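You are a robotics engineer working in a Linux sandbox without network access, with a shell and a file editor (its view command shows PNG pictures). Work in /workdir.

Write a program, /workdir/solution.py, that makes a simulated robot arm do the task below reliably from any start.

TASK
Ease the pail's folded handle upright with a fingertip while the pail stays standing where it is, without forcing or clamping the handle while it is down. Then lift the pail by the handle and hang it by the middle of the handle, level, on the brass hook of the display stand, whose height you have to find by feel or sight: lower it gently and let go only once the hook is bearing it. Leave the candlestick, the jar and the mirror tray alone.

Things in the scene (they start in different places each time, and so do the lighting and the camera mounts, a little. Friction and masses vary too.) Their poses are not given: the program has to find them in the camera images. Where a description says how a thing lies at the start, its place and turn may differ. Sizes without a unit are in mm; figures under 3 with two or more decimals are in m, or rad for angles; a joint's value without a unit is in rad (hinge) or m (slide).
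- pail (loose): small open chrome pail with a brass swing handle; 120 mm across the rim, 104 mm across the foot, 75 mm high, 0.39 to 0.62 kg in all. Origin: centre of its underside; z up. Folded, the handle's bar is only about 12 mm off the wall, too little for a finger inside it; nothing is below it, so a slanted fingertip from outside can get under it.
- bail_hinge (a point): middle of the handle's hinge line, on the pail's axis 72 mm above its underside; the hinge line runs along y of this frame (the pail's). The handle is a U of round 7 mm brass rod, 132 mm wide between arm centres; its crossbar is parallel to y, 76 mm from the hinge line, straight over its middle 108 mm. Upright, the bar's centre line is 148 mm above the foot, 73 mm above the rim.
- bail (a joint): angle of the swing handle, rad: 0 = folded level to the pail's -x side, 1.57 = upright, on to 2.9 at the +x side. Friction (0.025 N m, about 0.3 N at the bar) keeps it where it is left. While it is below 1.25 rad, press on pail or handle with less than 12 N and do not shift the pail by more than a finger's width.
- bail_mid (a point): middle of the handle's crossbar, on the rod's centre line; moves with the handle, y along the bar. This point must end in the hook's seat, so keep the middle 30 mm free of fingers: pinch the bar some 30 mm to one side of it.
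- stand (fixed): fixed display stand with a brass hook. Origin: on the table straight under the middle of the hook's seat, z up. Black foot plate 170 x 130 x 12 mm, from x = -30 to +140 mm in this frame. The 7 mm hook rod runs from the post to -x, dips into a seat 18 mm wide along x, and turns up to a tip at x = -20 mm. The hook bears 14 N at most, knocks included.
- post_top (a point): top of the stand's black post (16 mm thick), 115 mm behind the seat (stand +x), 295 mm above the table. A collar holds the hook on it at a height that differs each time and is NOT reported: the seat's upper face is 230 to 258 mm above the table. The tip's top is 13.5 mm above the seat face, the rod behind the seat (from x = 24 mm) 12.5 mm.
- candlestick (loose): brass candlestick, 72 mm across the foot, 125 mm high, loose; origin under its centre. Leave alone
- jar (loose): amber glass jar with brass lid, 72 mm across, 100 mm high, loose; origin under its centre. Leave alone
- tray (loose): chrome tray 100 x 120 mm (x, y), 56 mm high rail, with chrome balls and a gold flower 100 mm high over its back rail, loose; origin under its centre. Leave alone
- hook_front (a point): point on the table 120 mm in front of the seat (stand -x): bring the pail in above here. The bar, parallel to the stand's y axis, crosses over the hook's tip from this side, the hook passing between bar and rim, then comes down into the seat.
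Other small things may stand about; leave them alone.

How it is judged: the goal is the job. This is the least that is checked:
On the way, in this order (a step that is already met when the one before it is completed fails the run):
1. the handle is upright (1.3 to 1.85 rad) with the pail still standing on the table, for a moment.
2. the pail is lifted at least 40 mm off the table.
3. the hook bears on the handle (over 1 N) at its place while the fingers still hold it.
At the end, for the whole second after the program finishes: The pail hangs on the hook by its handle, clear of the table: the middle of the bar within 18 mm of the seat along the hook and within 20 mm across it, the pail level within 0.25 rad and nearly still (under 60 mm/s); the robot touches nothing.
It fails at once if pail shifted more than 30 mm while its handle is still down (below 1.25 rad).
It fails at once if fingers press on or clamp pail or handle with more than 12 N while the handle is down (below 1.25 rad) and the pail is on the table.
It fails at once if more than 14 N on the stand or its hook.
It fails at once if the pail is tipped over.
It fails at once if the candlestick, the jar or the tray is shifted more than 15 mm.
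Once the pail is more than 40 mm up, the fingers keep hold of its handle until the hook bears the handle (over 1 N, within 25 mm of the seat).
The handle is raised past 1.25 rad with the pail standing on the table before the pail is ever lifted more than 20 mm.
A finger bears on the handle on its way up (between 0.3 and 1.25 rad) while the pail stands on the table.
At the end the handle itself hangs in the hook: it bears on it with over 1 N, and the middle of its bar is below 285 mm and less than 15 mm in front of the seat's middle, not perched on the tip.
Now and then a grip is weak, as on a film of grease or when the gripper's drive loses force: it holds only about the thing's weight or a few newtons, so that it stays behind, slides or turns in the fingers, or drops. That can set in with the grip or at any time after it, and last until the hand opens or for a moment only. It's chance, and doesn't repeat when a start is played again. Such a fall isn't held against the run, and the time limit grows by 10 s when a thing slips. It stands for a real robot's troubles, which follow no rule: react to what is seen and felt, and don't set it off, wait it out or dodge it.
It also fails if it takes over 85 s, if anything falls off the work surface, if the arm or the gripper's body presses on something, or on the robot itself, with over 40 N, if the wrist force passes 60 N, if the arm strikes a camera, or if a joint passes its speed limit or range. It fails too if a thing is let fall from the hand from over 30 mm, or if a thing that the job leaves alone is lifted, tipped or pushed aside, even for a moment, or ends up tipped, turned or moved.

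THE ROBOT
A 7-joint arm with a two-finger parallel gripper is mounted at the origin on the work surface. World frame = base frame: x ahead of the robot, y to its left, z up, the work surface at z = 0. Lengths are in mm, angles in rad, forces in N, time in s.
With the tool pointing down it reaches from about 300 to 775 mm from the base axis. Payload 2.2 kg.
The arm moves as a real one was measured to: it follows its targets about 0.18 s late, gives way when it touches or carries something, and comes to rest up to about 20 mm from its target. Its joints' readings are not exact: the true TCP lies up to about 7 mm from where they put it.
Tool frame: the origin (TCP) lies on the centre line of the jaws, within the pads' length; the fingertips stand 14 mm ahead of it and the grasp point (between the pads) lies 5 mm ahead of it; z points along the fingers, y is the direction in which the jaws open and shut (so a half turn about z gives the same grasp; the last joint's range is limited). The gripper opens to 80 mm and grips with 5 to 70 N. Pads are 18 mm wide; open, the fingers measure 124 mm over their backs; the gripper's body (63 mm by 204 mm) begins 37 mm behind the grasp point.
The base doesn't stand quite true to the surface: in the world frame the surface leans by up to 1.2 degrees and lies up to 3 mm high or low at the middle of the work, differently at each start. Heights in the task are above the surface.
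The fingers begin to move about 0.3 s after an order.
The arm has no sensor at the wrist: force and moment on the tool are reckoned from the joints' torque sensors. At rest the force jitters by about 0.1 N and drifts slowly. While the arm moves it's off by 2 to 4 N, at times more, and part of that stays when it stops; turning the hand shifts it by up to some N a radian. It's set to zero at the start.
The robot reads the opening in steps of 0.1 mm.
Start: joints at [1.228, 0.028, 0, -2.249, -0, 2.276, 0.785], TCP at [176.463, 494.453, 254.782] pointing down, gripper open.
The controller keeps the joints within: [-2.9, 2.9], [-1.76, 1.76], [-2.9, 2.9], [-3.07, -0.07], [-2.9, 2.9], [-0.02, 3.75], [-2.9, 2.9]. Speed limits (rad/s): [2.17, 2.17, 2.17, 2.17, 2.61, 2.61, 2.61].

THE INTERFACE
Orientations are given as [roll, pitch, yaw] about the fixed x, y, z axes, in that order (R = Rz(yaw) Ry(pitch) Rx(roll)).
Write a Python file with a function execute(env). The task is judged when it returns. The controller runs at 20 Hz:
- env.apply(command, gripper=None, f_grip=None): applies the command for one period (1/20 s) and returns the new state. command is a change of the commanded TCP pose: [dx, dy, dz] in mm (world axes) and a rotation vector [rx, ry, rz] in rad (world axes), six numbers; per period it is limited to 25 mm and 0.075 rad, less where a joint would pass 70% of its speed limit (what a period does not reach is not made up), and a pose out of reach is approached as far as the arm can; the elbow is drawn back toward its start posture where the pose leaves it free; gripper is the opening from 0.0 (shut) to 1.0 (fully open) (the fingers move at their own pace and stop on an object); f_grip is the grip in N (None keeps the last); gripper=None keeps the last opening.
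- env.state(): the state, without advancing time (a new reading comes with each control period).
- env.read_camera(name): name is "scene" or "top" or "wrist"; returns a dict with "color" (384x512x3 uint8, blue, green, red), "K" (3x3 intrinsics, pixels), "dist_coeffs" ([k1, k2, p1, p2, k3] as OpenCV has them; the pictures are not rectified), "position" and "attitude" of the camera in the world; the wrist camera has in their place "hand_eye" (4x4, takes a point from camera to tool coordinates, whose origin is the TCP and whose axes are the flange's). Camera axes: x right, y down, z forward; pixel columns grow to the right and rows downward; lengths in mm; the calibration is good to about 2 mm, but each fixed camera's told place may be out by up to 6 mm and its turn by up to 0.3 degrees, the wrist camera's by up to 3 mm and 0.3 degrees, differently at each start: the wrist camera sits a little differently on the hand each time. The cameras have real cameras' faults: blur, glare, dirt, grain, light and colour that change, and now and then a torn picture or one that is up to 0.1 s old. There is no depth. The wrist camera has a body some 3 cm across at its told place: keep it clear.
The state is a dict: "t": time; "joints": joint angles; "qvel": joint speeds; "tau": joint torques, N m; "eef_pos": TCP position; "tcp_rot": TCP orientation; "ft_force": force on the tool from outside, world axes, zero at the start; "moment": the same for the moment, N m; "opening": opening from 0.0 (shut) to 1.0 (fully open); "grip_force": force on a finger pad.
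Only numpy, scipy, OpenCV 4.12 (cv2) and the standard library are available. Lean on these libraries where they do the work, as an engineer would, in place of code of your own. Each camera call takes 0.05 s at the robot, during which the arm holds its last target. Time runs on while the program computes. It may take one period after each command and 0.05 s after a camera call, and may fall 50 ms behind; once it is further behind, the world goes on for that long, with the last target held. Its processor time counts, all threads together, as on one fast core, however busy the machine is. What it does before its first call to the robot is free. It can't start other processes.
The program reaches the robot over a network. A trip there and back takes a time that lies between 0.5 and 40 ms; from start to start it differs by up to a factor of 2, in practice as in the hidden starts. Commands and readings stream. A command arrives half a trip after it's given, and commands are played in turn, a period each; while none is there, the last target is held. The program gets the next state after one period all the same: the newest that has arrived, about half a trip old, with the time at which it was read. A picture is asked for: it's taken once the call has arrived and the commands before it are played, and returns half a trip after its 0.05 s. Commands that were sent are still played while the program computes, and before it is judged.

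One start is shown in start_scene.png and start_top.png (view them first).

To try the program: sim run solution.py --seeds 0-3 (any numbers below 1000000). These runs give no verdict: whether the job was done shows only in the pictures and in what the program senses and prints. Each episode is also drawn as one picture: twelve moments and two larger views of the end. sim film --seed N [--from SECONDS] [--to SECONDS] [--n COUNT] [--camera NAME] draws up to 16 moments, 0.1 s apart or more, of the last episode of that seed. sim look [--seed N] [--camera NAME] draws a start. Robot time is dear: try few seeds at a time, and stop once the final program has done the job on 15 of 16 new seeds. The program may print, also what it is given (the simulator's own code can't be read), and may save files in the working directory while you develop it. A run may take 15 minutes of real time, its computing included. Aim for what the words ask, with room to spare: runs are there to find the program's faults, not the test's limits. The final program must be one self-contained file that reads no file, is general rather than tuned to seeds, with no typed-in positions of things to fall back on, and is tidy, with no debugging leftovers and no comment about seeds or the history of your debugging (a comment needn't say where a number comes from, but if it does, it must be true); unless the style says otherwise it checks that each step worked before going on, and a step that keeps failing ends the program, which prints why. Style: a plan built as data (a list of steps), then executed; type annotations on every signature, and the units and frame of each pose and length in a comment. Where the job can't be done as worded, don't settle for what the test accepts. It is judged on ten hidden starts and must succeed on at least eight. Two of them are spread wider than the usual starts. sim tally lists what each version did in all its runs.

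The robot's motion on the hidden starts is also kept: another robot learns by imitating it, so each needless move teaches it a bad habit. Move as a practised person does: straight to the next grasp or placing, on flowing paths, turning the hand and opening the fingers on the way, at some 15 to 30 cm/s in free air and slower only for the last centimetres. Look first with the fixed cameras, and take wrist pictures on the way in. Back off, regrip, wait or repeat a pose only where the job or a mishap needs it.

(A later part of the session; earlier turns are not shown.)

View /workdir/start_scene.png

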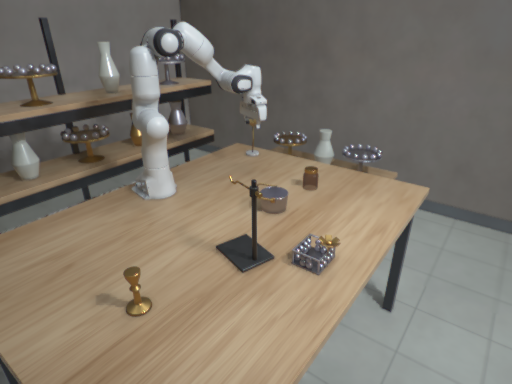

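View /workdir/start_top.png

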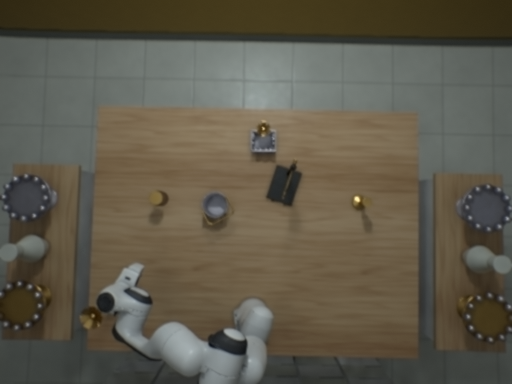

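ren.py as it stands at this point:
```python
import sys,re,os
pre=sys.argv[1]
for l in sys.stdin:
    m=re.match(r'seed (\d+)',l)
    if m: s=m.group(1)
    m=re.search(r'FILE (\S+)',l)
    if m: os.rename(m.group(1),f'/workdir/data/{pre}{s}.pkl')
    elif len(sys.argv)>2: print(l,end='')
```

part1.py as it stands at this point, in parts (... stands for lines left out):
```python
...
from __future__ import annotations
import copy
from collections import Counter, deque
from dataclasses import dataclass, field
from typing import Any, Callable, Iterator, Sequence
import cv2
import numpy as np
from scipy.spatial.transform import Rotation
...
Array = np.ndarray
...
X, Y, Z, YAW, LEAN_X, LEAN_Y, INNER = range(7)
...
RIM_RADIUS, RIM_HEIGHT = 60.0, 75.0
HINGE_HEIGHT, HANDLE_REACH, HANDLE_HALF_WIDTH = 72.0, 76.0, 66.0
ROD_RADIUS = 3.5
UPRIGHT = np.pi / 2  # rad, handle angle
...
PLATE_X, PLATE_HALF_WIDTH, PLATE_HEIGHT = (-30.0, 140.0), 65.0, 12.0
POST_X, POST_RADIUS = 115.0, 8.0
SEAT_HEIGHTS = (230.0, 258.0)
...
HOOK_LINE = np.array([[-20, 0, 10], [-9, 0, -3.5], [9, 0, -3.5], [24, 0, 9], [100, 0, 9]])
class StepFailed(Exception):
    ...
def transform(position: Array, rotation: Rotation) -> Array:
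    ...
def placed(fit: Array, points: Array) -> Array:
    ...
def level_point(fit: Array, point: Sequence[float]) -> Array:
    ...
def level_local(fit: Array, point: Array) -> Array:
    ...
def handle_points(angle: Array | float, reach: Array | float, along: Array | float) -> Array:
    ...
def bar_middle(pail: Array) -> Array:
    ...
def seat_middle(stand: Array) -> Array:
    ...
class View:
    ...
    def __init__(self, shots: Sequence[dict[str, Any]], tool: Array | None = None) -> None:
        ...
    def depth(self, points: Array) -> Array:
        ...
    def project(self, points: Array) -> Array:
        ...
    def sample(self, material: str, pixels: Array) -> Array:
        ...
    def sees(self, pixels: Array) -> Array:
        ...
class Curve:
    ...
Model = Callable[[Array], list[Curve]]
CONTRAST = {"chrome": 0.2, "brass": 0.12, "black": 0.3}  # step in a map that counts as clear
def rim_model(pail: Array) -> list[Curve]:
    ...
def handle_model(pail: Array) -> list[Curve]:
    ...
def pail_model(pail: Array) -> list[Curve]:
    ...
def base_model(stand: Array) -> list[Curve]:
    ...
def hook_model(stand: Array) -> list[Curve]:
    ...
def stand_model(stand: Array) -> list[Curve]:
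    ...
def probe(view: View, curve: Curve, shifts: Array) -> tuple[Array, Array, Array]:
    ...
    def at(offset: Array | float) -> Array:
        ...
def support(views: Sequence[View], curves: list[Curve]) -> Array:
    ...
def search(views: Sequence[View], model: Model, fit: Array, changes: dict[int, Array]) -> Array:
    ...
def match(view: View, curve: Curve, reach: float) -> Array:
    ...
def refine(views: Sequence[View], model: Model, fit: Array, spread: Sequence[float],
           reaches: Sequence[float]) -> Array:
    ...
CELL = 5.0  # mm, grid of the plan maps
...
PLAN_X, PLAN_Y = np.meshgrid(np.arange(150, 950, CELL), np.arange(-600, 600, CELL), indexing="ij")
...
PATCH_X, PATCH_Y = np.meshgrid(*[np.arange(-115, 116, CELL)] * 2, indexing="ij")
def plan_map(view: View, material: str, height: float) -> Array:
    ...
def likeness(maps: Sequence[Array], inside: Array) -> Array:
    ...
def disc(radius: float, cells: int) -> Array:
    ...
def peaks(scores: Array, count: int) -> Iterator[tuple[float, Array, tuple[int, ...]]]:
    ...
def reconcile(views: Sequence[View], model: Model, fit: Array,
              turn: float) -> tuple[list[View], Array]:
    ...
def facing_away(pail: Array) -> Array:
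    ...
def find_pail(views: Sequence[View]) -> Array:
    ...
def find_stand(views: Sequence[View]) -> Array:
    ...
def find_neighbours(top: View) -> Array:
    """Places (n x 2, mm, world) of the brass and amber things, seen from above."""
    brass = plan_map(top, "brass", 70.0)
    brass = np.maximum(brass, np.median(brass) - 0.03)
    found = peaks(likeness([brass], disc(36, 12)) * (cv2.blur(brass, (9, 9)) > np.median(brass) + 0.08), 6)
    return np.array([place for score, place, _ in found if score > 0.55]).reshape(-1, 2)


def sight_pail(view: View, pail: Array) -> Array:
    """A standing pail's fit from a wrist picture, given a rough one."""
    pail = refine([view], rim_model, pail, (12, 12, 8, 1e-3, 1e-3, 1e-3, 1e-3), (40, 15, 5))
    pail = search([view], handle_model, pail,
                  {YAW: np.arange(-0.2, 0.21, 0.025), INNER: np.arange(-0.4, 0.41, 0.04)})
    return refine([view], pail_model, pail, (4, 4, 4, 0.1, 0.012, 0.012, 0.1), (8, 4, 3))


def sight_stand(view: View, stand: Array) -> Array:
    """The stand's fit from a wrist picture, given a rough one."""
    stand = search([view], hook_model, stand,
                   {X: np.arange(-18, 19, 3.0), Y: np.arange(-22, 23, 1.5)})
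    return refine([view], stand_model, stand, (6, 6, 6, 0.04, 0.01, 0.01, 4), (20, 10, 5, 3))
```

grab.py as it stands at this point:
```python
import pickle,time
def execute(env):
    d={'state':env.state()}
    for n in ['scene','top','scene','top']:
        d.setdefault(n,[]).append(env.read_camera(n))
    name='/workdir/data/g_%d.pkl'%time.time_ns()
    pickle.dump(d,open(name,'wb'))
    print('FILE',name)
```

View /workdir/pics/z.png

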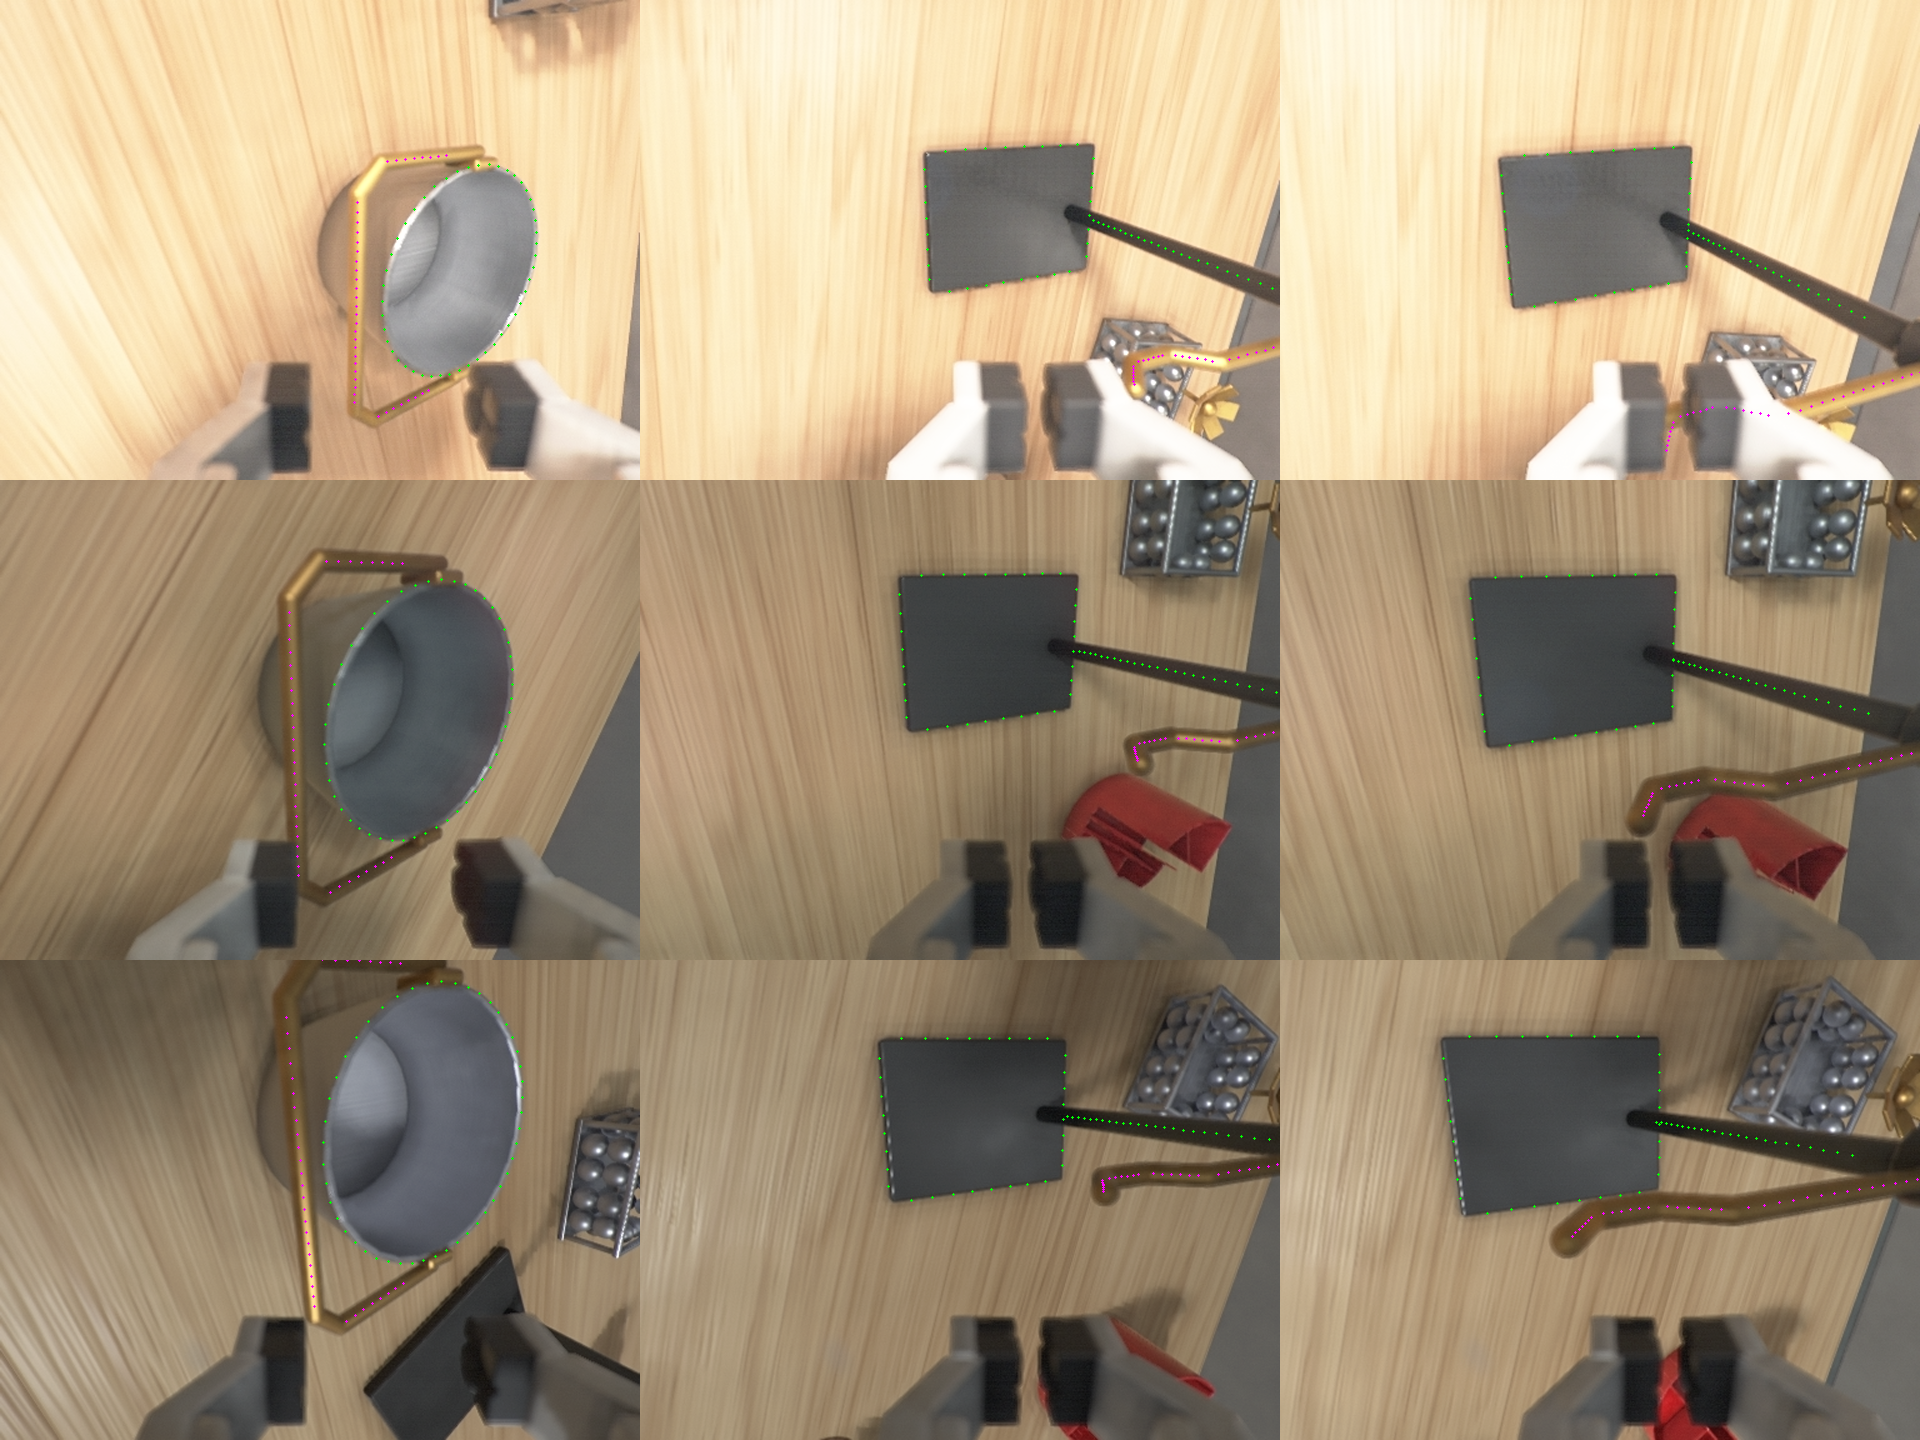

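```bash
cd /workdir; python3 - <<'E'
s=open('part1.py').read()
a=s.index('def sight_pail');b=s.index('def sight_stand')
s=s[:a]+'''def sight_pail(view: View, pail: Array, rough: bool) -> Array:
    """A standing pail's fit from a wrist picture; after a `rough` fit the handle may be anywhere."""
    pail = refine([view], rim_model, pail, (12, 12, 8, 1e-3, 1e-3, 1e-3, 1e-3), (45, 15, 5))
    if rough:
        pail = search([view], handle_model, pail, {YAW: np.arange(-1.56, 1.57, 0.04),
                                                   INNER: np.arange(0, 3.1, 0.06) - pail[INNER]})
    pail = search([view], handle_model, pail,
                  {YAW: np.arange(-0.08, 0.09, 0.02), INNER: np.arange(-0.3, 0.31, 0.03)})
    pail = refine([view], pail_model, pail, (4, 4, 4, 0.1, 0.012, 0.012, 0.1), (10, 5, 3))
    return facing_away(pail)


def hung_from(bar: Array) -> Array:
    """A pail's fit, from one whose origin is the middle of the bar."""
    pail = bar.copy()
    pail[..., :3] = placed(bar, -handle_points(bar[..., INNER, None], HANDLE_REACH, 0.0))[..., 0, :]
    return pail


def sight_hanging(view: View, pail: Array) -> Array:
    """The fit of a pail that hangs by its bar, from a wrist picture and the fit expected."""
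    bar = np.r_[bar_middle(pail), pail[YAW:]]
    bar = refine([view], lambda fit: rim_model(hung_from(fit)), bar,
                 (2, 2, 3, 1e-3, 0.1, 0.1, 1e-3), (50, 20, 6))
    return hung_from(refine([view], lambda fit: pail_model(hung_from(fit)), bar,
                            (4, 4, 4, 0.05, 0.1, 0.1, 0.1), (16, 6, 3)))


'''+s[b:]
open('part1.py','w').write(s)
E
cat > part2.py <<'E'


# -------------------------------------------------------------------------------------- motion
# A "pose" of the hand is five numbers: the TCP (mm, world), the yaw of the line across the jaws
# (rad, world) and the slant (rad) by which the fingers point forward along that line.

PERIOD = 0.05  # s
ARM_LAG = 0.16  # s by which the arm trails the middle of a period's command
SMOOTHING = 7  # periods over which targets are averaged, which rounds corners and starts
TURN_SPEED = 0.6  # rad/s
JAW_SPAN, FINGERTIP = 80.0, 14.0  # mm: full opening; fingertips ahead of the TCP
LIGHT_GRIP, FIRM_GRIP = 5.0, 70.0  # N
Guard = Callable[[], None]


def hand_rotation(yaw: float, slant: float) -> Rotation:
    """The tool's orientation in the world for a pose's yaw and slant (rad)."""
    down = Rotation.from_euler("xyz", [np.pi, 0, np.pi / 2])
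    return Rotation.from_euler("ZY", [yaw, -slant]) * down


def hand_pose(point: Array, at: Sequence[float], yaw: float, slant: float) -> Array:
    """The pose that brings the spot `at` (mm, tool frame) to `point` (mm, world)."""
    return np.r_[point - hand_rotation(yaw, slant).apply(at), yaw, slant]


def raised(pose: Array, distance: float) -> Array:
    """A pose drawn back by `distance` mm along the fingers."""
    return hand_pose(pose[:3], (0, 0, distance), *pose[3:])


class Robot:
    """Streams smoothed poses to the arm and trims away the error that its joints report."""

    def __init__(self, env: Any) -> None:
        self.env, self.state = env, env.state()
        self.aim = np.r_[self.state["eef_pos"], self.state["tcp_rot"][2] - np.pi / 2, 0.0]  # pose
        self.recent = deque([self.aim] * SMOOTHING, SMOOTHING)  # latest aims
        self.sent = deque([np.r_[self.state["t"], self.aim]], 20)  # time (s) and smoothed pose
        self.forces = deque([self.state["ft_force"]], 40)  # N, world
        self.command = self.state["eef_pos"], self.rotation  # mm, world
        self.error, self.trim = np.zeros(6), np.zeros(6)  # mm and rad, world
        self.trimming = np.ones(6)  # which of the six errors are being trimmed
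        self.jaws: tuple[float, float] = (1.0, LIGHT_GRIP)  # share of the full opening; N

    @property
    def rotation(self) -> Rotation:
        """The tool's orientation in the world."""
        return Rotation.from_euler("xyz", self.state["tcp_rot"])

    @property
    def gap(self) -> float:
        """Opening of the jaws, mm."""
        return self.state["opening"] * JAW_SPAN

    def force(self, periods: int) -> Array:
        """Force on the tool (N, world), averaged over the latest periods."""
        return np.mean(list(self.forces)[-periods:], axis=0)

    def set_jaws(self, gap: float, grip: float) -> None:
        """Order an opening (mm) and a grip (N); the order goes out with the next period."""
        self.jaws = gap / JAW_SPAN, grip

    def tick(self, guard: Guard | None = None) -> None:
        """Run one control period toward the aim."""
        self.recent.append(self.aim)
        pose = np.mean(self.recent, axis=0)
        position = pose[:3] + self.trim[:3]
        rotation = Rotation.from_rotvec(self.trim[3:]) * hand_rotation(*pose[3:])
        change = np.r_[position - self.command[0], (rotation * self.command[1].inv()).as_rotvec()]
        self.state, self.command = self.env.apply(change, *self.jaws), (position, rotation)
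        self.sent.append(np.r_[self.state["t"], pose])
        self.forces.append(self.state["ft_force"])
        times, *columns = np.transpose(self.sent)
        due = np.array([np.interp(self.state["t"] - ARM_LAG, times, c) for c in columns])
        self.error = np.r_[due[:3] - self.state["eef_pos"],
                           (hand_rotation(*due[3:]) * self.rotation.inv()).as_rotvec()]
        self.trim += 0.13 * self.error * self.trimming
        if np.linalg.norm(self.error[:3]) > 45:
            raise StepFailed("the arm does not follow its path")
        if guard:
            guard()

    def glide(self, pose: Array, speed: float, guard: Guard | None = None) -> None:
        """Lead the aim straight to a pose at `speed` mm/s; the arm flows on into the next move."""
        change = pose - self.aim
        seconds = max(np.linalg.norm(change[:3]) / speed, np.linalg.norm(change[3:]) / TURN_SPEED)
        for self.aim in np.linspace(self.aim, pose, max(1, round(seconds / PERIOD)) + 1)[1:]:
            self.tick(guard)

    def hold(self, done: Callable[[], bool], seconds: float, guard: Guard | None = None) -> bool:
        """Keep the aim until `done`, for `seconds` at most; tell whether it was."""
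        for _ in range(round(seconds / PERIOD)):
            if done():
                return True
            self.tick(guard)
        return done()

    def arrive(self, within: float, guard: Guard | None = None) -> bool:
        """Let the arm catch up to `within` mm of the aim."""
        return self.hold(lambda: np.linalg.norm(self.aim[:3] - self.state["eef_pos"]) < within,
                         1.5, guard)

    def halt(self) -> None:
        """Drop what is left of the smoothed path."""
        self.aim = self.sent[-1][1:]
        self.recent.extend([self.aim] * SMOOTHING)

    def wrist_view(self) -> tuple[View, Array]:
        """A wrist picture and the tool's pose (4x4, mm, world) when it was taken."""
        before = self.state["eef_pos"]
        shot = self.env.read_camera("wrist")
        self.state = self.env.state()
        tool = transform((before + self.state["eef_pos"]) / 2, self.rotation)
        return View([shot], tool), tool

    def fixed_views(self) -> list[View]:
        """The top and scene cameras' views, each averaged over two pictures."""
        views = [View([self.env.read_camera(name) for _ in range(2)]) for name in ("top", "scene")]
        self.state = self.env.state()
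        return views


# --------------------------------------------------------------------------------------- steps

GRIP_OFFSET = 30.0  # mm along the bar from its middle; this puts the wrist camera over the middle
GRIP_DEPTH = 11.0  # mm from the fingertips to the pinched bar
CARRY_SLANT = 0.3  # rad; keeps the gripper's body clear of the post
FAST, CARRY, CAREFUL = 260.0, 200.0, 60.0  # mm/s


@dataclass
class Job:
    """The robot and what it knows of the scene."""
    robot: Robot
    pail: Array = field(default_factory=lambda: np.zeros(7))  # fit, as it last stood
    stand: Array = field(default_factory=lambda: np.zeros(7))  # fit
    neighbours: Array = field(default_factory=lambda: np.zeros((0, 2)))  # mm, world x and y
    held: Array = field(default_factory=lambda: np.zeros(3))  # bar's middle, mm, tool frame
    rim: Array = field(default_factory=lambda: np.zeros(3))  # rim's middle, mm, tool frame


def push_guard(robot: Robot, limit: float) -> Guard:
    """A guard that fails the step when the force changes by over `limit` N from now."""
    start = robot.force(6)

    def guard() -> None:
        if np.linalg.norm(robot.force(3) - start) > limit:
            raise StepFailed("the hand meets resistance")
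    return guard


def in_tool(tool: Array, point: Array) -> Array:
    """A world point (mm) in the frame of a tool pose (4x4)."""
    return (point - tool[:3, 3]) @ tool[:3, :3]


def rim_middle(pail: Array) -> Array:
    """Middle of the rim, mm, world."""
    return placed(pail, np.array([[0, 0, RIM_HEIGHT]]))[0]


def look_at_pail(job: Job, rough: bool = False) -> Array:
    """Update the standing pail's fit from the wrist; returns the tool's pose (4x4, mm, world)."""
    for _ in range(3):
        view, tool = job.robot.wrist_view()
        fit = sight_pail(view, job.pail, rough)
        if min(support([view], rim_model(fit)), support([view], handle_model(fit))) > 0.35:
            job.pail = fit
            return tool
        job.robot.arrive(3)
        rough = True
    raise StepFailed("the wrist camera does not show the pail and its handle")


def easing_offset(job: Job) -> float:
    """Where along the bar (mm, pail y) the gripper's body is clear of the pail's neighbours."""
    places = [level_local(job.pail, np.r_[place, 0])[:2] for place in job.neighbours]
    offsets = np.arange(-GRIP_OFFSET, 36, 5.0)
    room = np.full(len(offsets), 55.0)  # mm from the body to a neighbour's axis; more is no gain
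    for x, y in (place for place in places if np.hypot(*place) > 103):
        beyond = max(-160 - x, x - 60, 0)
        room = np.minimum(room, np.hypot(beyond, np.maximum(abs(y - offsets) - 32, 0)))
    return offsets[room.argmax()]


def grip_pose(job: Job) -> Array:
    """The pose with the jaws centred on where the upright bar is, or will be."""
    bar = placed(job.pail, handle_points(UPRIGHT, HANDLE_REACH, -GRIP_OFFSET)[None])[0]
    return hand_pose(bar, (0, 0, FINGERTIP - GRIP_DEPTH), job.pail[YAW], CARRY_SLANT)


def easing_path(job: Job) -> list[Array]:
    """Poses of the open hand, from a fingertip under the bar to the jaws centred above the pail.

    Closing the jaws from the last pose takes the handle the rest of the way up.
    """
    side = 1.0 if job.pail[INNER] < UPRIGHT else -1.0  # the handle lies on the near or far side
    start, end = UPRIGHT - abs(job.pail[INNER] - UPRIGHT), 1.07  # rad above level
    if start > end + 0.1:
        return [grip_pose(job)]
    # Close to the base, more slant would fold the wrist through its singular posture.
    slant = side * np.interp(np.hypot(*job.pail[:2]), (480, 660), (0.2, 0.36))
    offset, path = easing_offset(job), []
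    for angle in np.r_[start, np.arange(start + 0.25, end - 0.05, 0.1)]:
        # The first stretch takes up a gap and is steep enough for the pad to slide up the bar.
        gap, depth = (5.0, 27.0) if angle == start else (0.0, np.interp(angle, (0.3, end), (17, 12)))
        late = np.interp(angle, (0.6, end), (0, 1))
        bar = handle_points(UPRIGHT - side * (UPRIGHT - angle), HANDLE_REACH,
                            offset - late * (offset + GRIP_OFFSET))
        pad = 0, -side * (JAW_SPAN / 2 - ROD_RADIUS - gap), FINGERTIP - depth
        path.append(hand_pose(placed(job.pail, bar[None])[0], pad, job.pail[YAW],
                              slant + late * (CARRY_SLANT - slant)))
    return path + [grip_pose(job)]


def carrying_pose(job: Job, offset: Sequence[float]) -> Array:
    """The pose that holds the bar's middle at `offset` from the seat (mm, along the stand's axes)."""
    point = seat_middle(job.stand) + Rotation.from_euler("z", job.stand[YAW]).apply(offset)
    return hand_pose(point, job.held, job.stand[YAW], CARRY_SLANT)


def survey(job: Job) -> None:
    """Find the pail, the stand and the pail's neighbours with the fixed cameras."""
    views = job.robot.fixed_views()
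    job.pail, job.stand = find_pail(views), find_stand(views)
    job.neighbours = find_neighbours(views[0])


def reach(job: Job) -> None:
    """Fly to above the handle, keeping in front of the hook, and sight the pail on the way down."""
    robot = job.robot
    robot.set_jaws(JAW_SPAN, LIGHT_GRIP)
    above = raised(easing_path(job)[0], 150) * [1, 1, 1, 1, 0.5]
    here, there = level_local(job.stand, robot.aim[:3]), level_local(job.stand, above[:3])
    if here[Y] * there[Y] < 0:
        passing = level_point(job.stand, (-170, np.copysign(60, there[Y]), 260))
        robot.glide(np.r_[passing, (robot.aim[3] + above[3]) / 2, 0], FAST)
    robot.glide(above, FAST)
    robot.glide(raised(easing_path(job)[0], 100), 130)
    look_at_pail(job, rough=True)
    robot.glide(raised(easing_path(job)[0], 55), 100)
    look_at_pail(job)


def ease(job: Job) -> None:
    """Dip a fingertip under the bar and sweep the handle upright."""
    robot, (under, *sweep) = job.robot, easing_path(job)
    robot.glide(raised(under, 40), 80)
    across = hand_rotation(*under[3:]).apply([0, 1, 0])
    if not robot.hold(lambda: abs((under[:3] - robot.state["eef_pos"]) @ across) < 2.5, 1.5):
        raise StepFailed("the fingers do not line up with the bar")
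    guard = push_guard(robot, 8)
    robot.glide(under, CAREFUL, guard)
    robot.arrive(5, guard)
    for pose, speed in zip(sweep, [45] + [CAREFUL] * len(sweep)):
        robot.glide(pose, speed, guard)
    robot.set_jaws(0, LIGHT_GRIP)
    robot.hold(lambda: robot.gap < 24, 2.5, guard)
    job.pail[INNER] = UPRIGHT - 0.1
    bar = in_tool(look_at_pail(job), bar_middle(job.pail))
    if abs(job.pail[INNER] - UPRIGHT) > 0.25 or abs(bar[Y]) > 14:
        raise StepFailed("the handle has not come upright between the fingers")


def pinch(job: Job) -> None:
    """Grip the upright bar and note how the pail sits in the hand."""
    robot = job.robot
    robot.set_jaws(0, FIRM_GRIP)
    robot.hold(lambda: robot.gap < 10 and robot.state["grip_force"] > 0.8 * FIRM_GRIP, 1.0)
    if not 3 < robot.gap < 10:
        raise StepFailed("the jaws have not closed on the bar")
    tool = look_at_pail(job)
    job.held, job.rim = in_tool(tool, bar_middle(job.pail)), in_tool(tool, rim_middle(job.pail))


def hold_guard(job: Job) -> Guard:
    """A guard that fails the step when the bar has left the jaws."""
    def guard() -> None:
        if job.robot.gap < 3:
            raise StepFailed("the bar has slipped out of the fingers")
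    return guard


def check_hold(job: Job) -> View:
    """See that the pail still sits in the hand as it was gripped; returns the wrist view."""
    for _ in range(2):
        view, tool = job.robot.wrist_view()
        bar = tool[:3, :3] @ job.held + tool[:3, 3]
        yaw = np.arctan2(-tool[0, 0], tool[1, 0])
        fit = sight_hanging(view, hung_from(np.r_[bar, yaw, 0, 0, job.pail[INNER]]))
        moved = np.linalg.norm(in_tool(tool, rim_middle(fit)) - job.rim)
        print("hold", job.robot.state["t"], in_tool(tool, bar_middle(fit)), job.held, in_tool(tool, rim_middle(fit)), job.rim, fit[3:], support([view], rim_model(fit)))
        if moved < 8 and support([view], rim_model(fit)) > 0.3:
            return view
    raise StepFailed("the pail has slipped in the fingers")


def lift(job: Job) -> None:
    """Take the pail off the table and see that the grip bears it."""
    job.robot.glide(job.robot.aim + [0, 0, 50, 0, 0], 90, hold_guard(job))
    check_hold(job)


def look_at_hook(job: Job) -> None:
    """Update the stand's fit from the wrist, checking the hold in the same picture."""
    for _ in range(3):
        view = check_hold(job)
        fit = sight_stand(view, job.stand)
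        print("hook", seat_middle(fit), fit, support([view], hook_model(fit)))
        if support([view], hook_model(fit)) > 0.3:
            job.stand = fit
            return
        job.robot.arrive(3, hold_guard(job))
    raise StepFailed("the wrist camera does not show the hook")


def carry(job: Job) -> None:
    """Swing the pail round to the front of the hook and pass the bar over its tip."""
    robot, guard = job.robot, hold_guard(job)
    x, y, _ = level_local(job.stand, bar_middle(job.pail))
    beside = carrying_pose(job, (min(x, -115), np.clip(y, -100, 100), 36))
    robot.glide(robot.aim + [0.35, 0.35, 0.8, 0.35, 0] * (beside - robot.aim), CARRY, guard)
    robot.glide(beside, CARRY, guard)
    robot.glide(carrying_pose(job, (-95, 0, 38)), CARRY, guard)
    robot.glide(carrying_pose(job, (-40, 0, 38)), 90, guard)
    robot.arrive(18, guard)
    look_at_hook(job)
    robot.glide(carrying_pose(job, (0, 0, 30)), CAREFUL, guard)
    robot.glide(carrying_pose(job, (0, 0, 18)), 35, guard)
    robot.arrive(7, guard)
    look_at_hook(job)


def seat(job: Job) -> None:
    """Lower the bar into the seat until the hook bears the pail."""
    robot, guard = job.robot, hold_guard(job)
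    robot.glide(carrying_pose(job, (0, 0, 12)), 20, guard)
    robot.trimming[:] = 0
    start = robot.force(8)[Z]
    print("seat", robot.state["t"], start, carrying_pose(job, (0, 0, 3.5)))
    for _ in range(60):
        robot.aim = robot.aim - [0, 0, 8 * PERIOD, 0, 0]
        robot.tick(guard)
        if robot.force(4)[Z] - start > 5:
            break
    robot.halt()
    print("seated", robot.state["t"])
    robot.hold(lambda: False, 0.6)


def release(job: Job) -> None:
    """Open the fingers and draw the hand up and away."""
    robot = job.robot
    robot.set_jaws(40, LIGHT_GRIP)
    robot.hold(lambda: robot.gap > 20, 1.5)
    robot.trimming[:] = 1
    robot.glide(raised(robot.aim, 60), 130)
    robot.arrive(6)


PLAN = [survey, reach, ease, pinch, lift, carry, seat, release]


def execute(env: Any) -> None:
    job = Job(Robot(env))
    for step in PLAN:
        try:
            step(job)
            print(step.__name__, job.robot.state["t"], job.pail)
        except StepFailed as e:
            print("FAIL", step.__name__, e)
            return
E
cat > rec.py <<'E'


# ---- development recorder
import pickle as _pk, time as _tm, traceback as _tb
np.set_printoptions(precision=2,suppress=True,linewidth=200)
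_exec=execute
_LOG={'st':[],'pics':[],'fixed':[]}
_tick=Robot.tick
def _t(self,guard=None):
    def g():
        _LOG['st'].append(dict(self.state,err=self.error.copy(),trim=self.trim.copy(),ref=self.sent[-1][1:].copy()))
        if guard:guard()
    _tick(self,g)
Robot.tick=_t
class _Env:
    def __init__(s,e):s.e=e;s.apply=e.apply;s.state=e.state
    def read_camera(s,n):
        a=s.e.state();p=s.e.read_camera(n);_LOG['pics' if n=='wrist' else 'fixed'].append((p,a,s.e.state()));return p
def execute(env):
    try:_exec(_Env(env))
    except Exception:print(_tb.format_exc())
    _LOG['end']=[(env.read_camera(n),env.state()) for n in('scene','wrist','top')]
    name='/workdir/data/g_%d.pkl'%_tm.time_ns();_pk.dump(_LOG,open(name,'wb'));print('FILE',name)
E
cat > go.sh <<'E'
cat part1.py part2.py > solution.py; cat solution.py rec.py > dev.py; sim run dev.py --seeds $1 | python3 ren.py r v
E
sh go.sh 0-1
```

```text
seed 0: ran (11.13 s, 0.15 s of it while the program computed)
  peaks (forces smoothed over 0.04 s; joint_speed as a share of its limit): {'wrist_N': 4.49, 'joint_speed': 0.33}
  printed:
    survey 0.2417 [ 635.76 -187.07    0.04   -0.26    0.      0.      0.08]
    reach 4.4167 [ 641.3  -195.33    4.25   -0.23   -0.01   -0.      0.06]
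    ease 8.6333 [ 628.3  -196.24    7.54   -0.1    -0.02   -0.01    1.6 ]
    FAIL pinch the jaws have not closed on the bar
seed 1: ran (10.13 s, 0.17 s of it while the program computed)
  peaks (forces smoothed over 0.04 s; joint_speed as a share of its limit): {'wrist_N': 4.8, 'joint_speed': 0.47}
  printed:
    survey 0.2417 [639.61 251.    -0.24   0.58  -0.    -0.     0.11]
    reach 3.3833 [644.48 246.     0.04   0.61  -0.02   0.     0.09]
    ease 7.65 [633.19 238.98   2.13   0.52  -0.02  -0.01   1.63]
    FAIL pinch the jaws have not closed on the bar
seed 0 drawn, picture: /workdir/pics/film_53_0.png
seed 1 drawn, picture: /workdir/pics/film_53_1.png
2 run
```

```bash
cd /workdir; cat > lg.py <<'E'
import pickle,sys,cv2,numpy as np
np.set_printoptions(precision=1,suppress=True,linewidth=220,floatmode='fixed')
s=sys.argv[1];a,b,k=float(sys.argv[2]),float(sys.argv[3]),int(sys.argv[4])
d=pickle.load(open(f'data/r{s}.pkl','rb'))
f=lambda v,p=1:' '.join('%6.*f'%(p,x) for x in v)
for x in [x for x in d['st'] if a<=x['t']<=b][::k]:
    print('%5.2f'%x['t'],f(x['eef_pos']),'|e',f(x['err'][:3]),'|t',f(x['trim'][:3]),'|F',f(x['ft_force']),'|M',f(x['moment'],2),'| %.1f %.1f'%(x['opening']*80,x['grip_force']))
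print([round(p[1]['t'],2) for p in d['pics']])
im=[p[0]['color'] for p in d['pics']][:14]+[e[0]['color'] for e in d['end'][:2]]
im+=[im[0]*0]*(-len(im)%4)
cv2.imwrite(f'pics/w{s}.png',np.vstack([np.hstack(im[i:i+4]) for i in range(0,len(im),4)]))
E
python3 lg.py 0 3.5 12 2
```

View /workdir/pics/w0.png

View /workdir/pics/film_53_0.png

```text
 3.52  523.9 -166.0  222.5 |e    1.3    1.2   -1.3 |t   13.6  -13.2   -3.9 |F   -1.1    1.1   -0.7 |M   0.27   0.46  -0.01 | 80.0 0.0
 3.62  533.2 -185.4  217.8 |e    0.2    4.7   -3.0 |t   13.8  -12.2   -4.6 |F   -0.9   -1.8   -0.8 |M  -0.21   0.45   0.01 | 80.0 0.0
 3.73  541.7 -198.2  210.2 |e   -1.8    7.8   -4.0 |t   13.5  -10.3   -5.6 |F   -1.1   -0.7   -1.4 |M  -0.01   0.53  -0.01 | 80.0 0.0
 3.96  554.8 -203.4  184.1 |e   -6.7    8.7    2.0 |t   11.8   -8.0   -5.5 |F   -2.4    0.5   -1.1 |M   0.20   0.91   0.03 | 80.0 0.0
 4.06  558.8 -201.5  177.8 |e   -9.4    6.4    5.2 |t    9.6   -6.2   -4.3 |F   -1.7    2.4   -0.5 |M   0.49   0.77   0.04 | 80.0 0.0
 4.16  564.0 -200.2  172.3 |e  -10.6    3.3    1.0 |t    6.9   -5.1   -3.8 |F   -0.9    2.3   -0.2 |M   0.51   0.66   0.05 | 80.0 0.0
 4.26  566.8 -200.5  164.5 |e   -8.8    1.3   -0.6 |t    4.4   -4.7   -3.9 |F    1.0   -0.7   -1.3 |M  -0.05   0.38  -0.00 | 80.0 0.0
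 4.36  566.7 -202.2  155.2 |e   -4.1   -0.1    0.3 |t    3.0   -4.6   -3.9 |F   -1.9   -0.2   -2.9 |M   0.02   0.94   0.02 | 80.0 0.0
 4.52  565.3 -206.0  142.0 |e    4.8   -1.4    0.8 |t    3.9   -4.9   -3.6 |F   -2.0   -0.4   -0.1 |M   0.05   0.86   0.01 | 80.0 0.0
 4.62  566.4 -208.0  136.6 |e    5.8   -0.6    2.5 |t    5.4   -5.1   -3.1 |F   -3.7    0.7   -0.6 |M   0.24   1.18   0.05 | 80.0 0.0
 4.72  569.5 -209.2  131.5 |e    6.2   -1.1   -0.4 |t    7.0   -5.4   -3.0 |F   -1.1    0.8    0.5 |M   0.23   0.72   0.02 | 80.0 0.0
 4.82  573.4 -210.2  125.8 |e    4.9   -1.0   -1.6 |t    8.4   -5.7   -3.4 |F   -1.2    0.2   -1.1 |M   0.12   0.77   0.02 | 80.0 0.0
 4.92  577.0 -210.9  120.0 |e    2.5   -0.4   -0.5 |t    9.2   -5.8   -3.6 |F   -0.5    1.0   -1.3 |M   0.26   0.69   0.04 | 80.0 0.0
 5.02  579.8 -211.1  115.5 |e    0.1   -0.0    1.9 |t    9.4   -5.8   -3.3 |F   -2.3    0.8   -1.9 |M   0.22   1.00   0.05 | 80.0 0.0
 5.12  582.1 -211.1  112.6 |e   -1.7   -0.0    3.5 |t    9.1   -5.8   -2.4 |F   -2.1   -0.1   -0.8 |M   0.07   0.94   0.03 | 80.0 0.0
 5.22  583.7 -211.3  110.8 |e   -2.4   -0.1    2.6 |t    8.5   -5.9   -1.7 |F   -2.5   -0.5    1.1 |M   0.01   0.95   0.02 | 80.0 0.0
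 5.32  585.0 -211.8  108.7 |e   -2.0    0.0    0.3 |t    7.9   -5.9   -1.4 |F   -0.6    1.0   -2.4 |M   0.23   0.69   0.03 | 80.0 0.0
 5.42  585.9 -212.5  105.4 |e   -0.9    0.2   -2.0 |t    7.6   -5.8   -1.8 |F   -2.2   -0.0   -0.4 |M   0.07   0.93   0.03 | 80.0 0.0
 5.52  587.0 -213.3  100.6 |e    0.2    0.5   -3.0 |t    7.6   -5.7   -2.6 |F   -1.0   -0.7   -1.1 |M  -0.04   0.72   0.01 | 80.0 0.0
 5.62  588.2 -214.0   94.7 |e    1.1    0.8   -2.9 |t    7.8   -5.5   -3.3 |F   -3.0    0.6   -0.7 |M   0.17   1.07   0.05 | 80.0 0.0
 5.72  589.7 -214.6   88.4 |e    1.5    0.8   -2.0 |t    8.2   -5.3   -3.9 |F    0.5   -0.3   -1.5 |M   0.01   0.47  -0.00 | 80.0 0.0
 5.82  591.5 -214.9   82.4 |e    1.2    0.8    0.1 |t    8.5   -5.1   -4.1 |F   -2.5    1.9   -1.6 |M   0.40   1.01   0.06 | 80.0 0.0
 5.92  593.2 -215.0   78.0 |e    0.3    0.7    2.4 |t    8.7   -4.9   -3.6 |F   -1.0   -1.7   -1.3 |M  -0.21   0.75  -0.01 | 80.0 0.0
 6.02  594.6 -215.0   75.6 |e   -0.9    0.7    4.4 |t    8.5   -4.7   -2.6 |F   -1.6    1.6   -1.7 |M   0.35   0.86   0.05 | 80.0 0.0
 6.12  595.9 -215.1   75.9 |e   -2.0    0.8    5.6 |t    8.1   -4.5   -1.2 |F   -1.7    1.9   -2.6 |M   0.40   0.86   0.05 | 80.0 0.0
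 6.22  597.8 -215.7   77.5 |e   -3.4    1.3    6.9 |t    7.3   -4.2    0.5 |F    0.2   -0.6   -1.7 |M  -0.02   0.52  -0.00 | 80.0 0.0
 6.32  599.8 -216.5   79.7 |e   -4.8    1.9    8.8 |t    6.1   -3.8    2.6 |F   -1.4    1.7   -1.2 |M   0.42   0.83   0.06 | 80.0 0.0
 6.42  601.7 -217.0   83.6 |e   -6.0    2.2    9.5 |t    4.6   -3.2    5.1 |F   -2.7   -0.0   -1.4 |M   0.10   1.06   0.03 | 80.0 0.0
 6.52  603.8 -217.3   89.5 |e   -7.4    2.4    8.1 |t    2.8   -2.6    7.3 |F   -3.2    0.3   -1.9 |M   0.12   1.18  -0.00 | 80.0 0.6
 6.62  604.9 -217.4   95.6 |e   -7.9    2.4    6.6 |t    0.8   -2.0    9.2 |F   -3.1    1.3   -1.5 |M   0.31   1.17   0.05 | 80.0 0.4
 6.72  605.7 -217.6  102.5 |e   -7.8    2.4    4.4 |t   -1.3   -1.4   10.4 |F   -1.5    1.2   -2.9 |M   0.30   0.88   0.04 | 80.0 0.3
 6.82  606.8 -217.5  110.1 |e   -7.7    2.0    1.6 |t   -3.3   -0.8   11.0 |F   -2.4    0.3   -2.8 |M   0.11   1.03   0.05 | 80.0 0.2
 6.92  607.8 -216.9  117.5 |e   -7.2    1.1   -0.8 |t   -5.2   -0.4   11.0 |F   -0.9    1.1   -1.0 |M   0.27   0.71   0.05 | 80.0 0.7
 7.02  608.5 -216.2  123.9 |e   -6.0   -0.0   -2.3 |t   -6.9   -0.4   10.5 |F   -0.5    0.0   -3.8 |M   0.04   0.70   0.02 | 80.0 0.7
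 7.12  608.6 -216.0  129.0 |e   -3.9   -0.7   -2.6 |t   -8.0   -0.5    9.8 |F   -0.7    2.1   -1.8 |M   0.45   0.70   0.06 | 80.0 0.7
 7.22  608.0 -216.3  132.9 |e   -0.8   -0.9   -1.9 |t   -8.5   -0.8    9.3 |F    0.4    2.4   -3.0 |M   0.48   0.51   0.06 | 80.0 0.8
 7.32  607.0 -216.8  136.0 |e    3.1   -1.1   -0.7 |t   -7.9   -1.0    9.0 |F    0.2   -0.9   -3.3 |M  -0.10   0.53  -0.01 | 80.0 0.8
 7.42  606.2 -217.3  138.7 |e    7.1   -1.3    0.6 |t   -6.3   -1.4    9.1 |F   -0.9   -0.8   -3.4 |M  -0.09   0.70   0.00 | 80.0 0.8
 7.52  607.3 -217.9  141.9 |e    9.3   -1.5    1.2 |t   -4.0   -1.7    9.4 |F    0.5    1.7   -2.6 |M   0.35   0.42   0.02 | 80.0 0.9
 7.62  610.6 -218.6  145.8 |e    9.6   -1.6    0.8 |t   -1.5   -2.1    9.6 |F    0.5    1.2   -3.7 |M   0.23   0.43   0.02 | 80.0 0.9
 7.72  614.7 -219.1  150.6 |e    9.3   -2.0   -0.8 |t    0.9   -2.6    9.5 |F   -0.0    0.8   -4.8 |M   0.16   0.55   0.02 | 80.0 1.2
 7.82  619.1 -219.5  155.6 |e    9.0   -2.5   -3.1 |t    3.3   -3.3    8.9 |F   -0.6   -1.4   -3.9 |M  -0.24   0.64   0.00 | 80.0 1.7
 7.92  623.2 -220.0  158.7 |e    7.9   -2.8   -4.5 |t    5.4   -4.0    7.8 |F   -0.2    1.9   -5.0 |M   0.35   0.58   0.01 | 80.0 2.2
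 8.02  627.0 -220.7  159.4 |e    6.0   -2.5   -4.3 |t    7.1   -4.7    6.6 |F   -1.8    0.8   -2.6 |M   0.17   0.84   0.04 | 75.3 1.3
 8.12  630.3 -222.0  159.0 |e    3.2   -1.3   -3.7 |t    8.1   -5.1    5.6 |F   -1.2    0.6   -3.3 |M   0.14   0.74   0.01 | 66.0 1.3
 8.22  632.8 -222.9  157.6 |e    0.7   -0.4   -2.3 |t    8.5   -5.2    4.9 |F   -2.1    0.2   -3.1 |M   0.10   0.90   0.04 | 56.2 1.5
 8.32  634.4 -223.5  155.6 |e   -0.9    0.2   -0.3 |t    8.3   -5.2    4.7 |F   -2.5   -0.1   -1.9 |M   0.04   1.00   0.03 | 46.2 1.3
 8.42  635.3 -223.8  154.1 |e   -1.8    0.5    1.2 |t    7.9   -5.1    4.9 |F   -3.3   -0.0   -2.8 |M   0.06   1.16   0.04 | 36.4 1.4
 8.52  635.3 -223.8  152.9 |e   -1.8    0.5    2.4 |t    7.4   -5.0    5.5 |F   -1.3    0.3   -4.0 |M   0.14   0.83   0.04 | 26.4 1.9
 8.68  634.9 -223.6  151.4 |e   -1.4    0.4    4.0 |t    7.0   -4.9    6.4 |F   -2.0    0.6   -5.2 |M   0.19   1.00   0.06 | 9.8 2.0
 8.78  634.8 -223.6  151.2 |e   -1.4    0.3    4.1 |t    6.7   -4.8    7.5 |F   -1.5    0.3   -3.9 |M   0.14   0.90   0.04 | 1.6 1.7
 8.88  634.9 -223.6  151.3 |e   -1.4    0.4    4.1 |t    6.3   -4.7    8.5 |F   -1.7    0.9   -4.5 |M   0.26   0.96   0.05 | 0.4 1.9
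 8.98  634.9 -223.6  151.3 |e   -1.4    0.3    4.1 |t    5.9   -4.6    9.6 |F   -2.0    0.4   -4.0 |M   0.16   0.98   0.03 | 0.4 1.7
 9.08  634.9 -223.7  151.2 |e   -1.4    0.4    4.1 |t    5.6   -4.5   10.6 |F   -2.6    0.0   -4.2 |M   0.08   1.09   0.05 | 0.4 1.8
 9.18  634.8 -223.8  151.2 |e   -1.3    0.5    4.1 |t    5.2   -4.4   11.7 |F   -2.2    0.4   -3.9 |M   0.16   1.03   0.04 | 0.4 1.8
 9.28  634.9 -223.9  151.2 |e   -1.4    0.6    4.1 |t    4.9   -4.2   12.8 |F   -2.2    0.4   -3.7 |M   0.18   1.05   0.06 | 0.4 2.0
 9.38  635.2 -223.9  151.4 |e   -1.7    0.6    3.9 |t    4.4   -4.1   13.8 |F   -1.2    1.1   -5.1 |M   0.27   0.89   0.05 | 0.4 2.0
 9.48  635.6 -223.9  151.8 |e   -2.2    0.6    3.5 |t    3.9   -3.9   14.7 |F   -0.9    0.1   -5.9 |M   0.08   0.86   0.04 | 0.4 2.1
 9.58  636.1 -224.0  152.6 |e   -2.6    0.7    2.8 |t    3.3   -3.7   15.5 |F   -2.3    0.2   -5.1 |M   0.12   1.11   0.06 | 0.4 2.1
[3.73, 4.36, 8.57]
```

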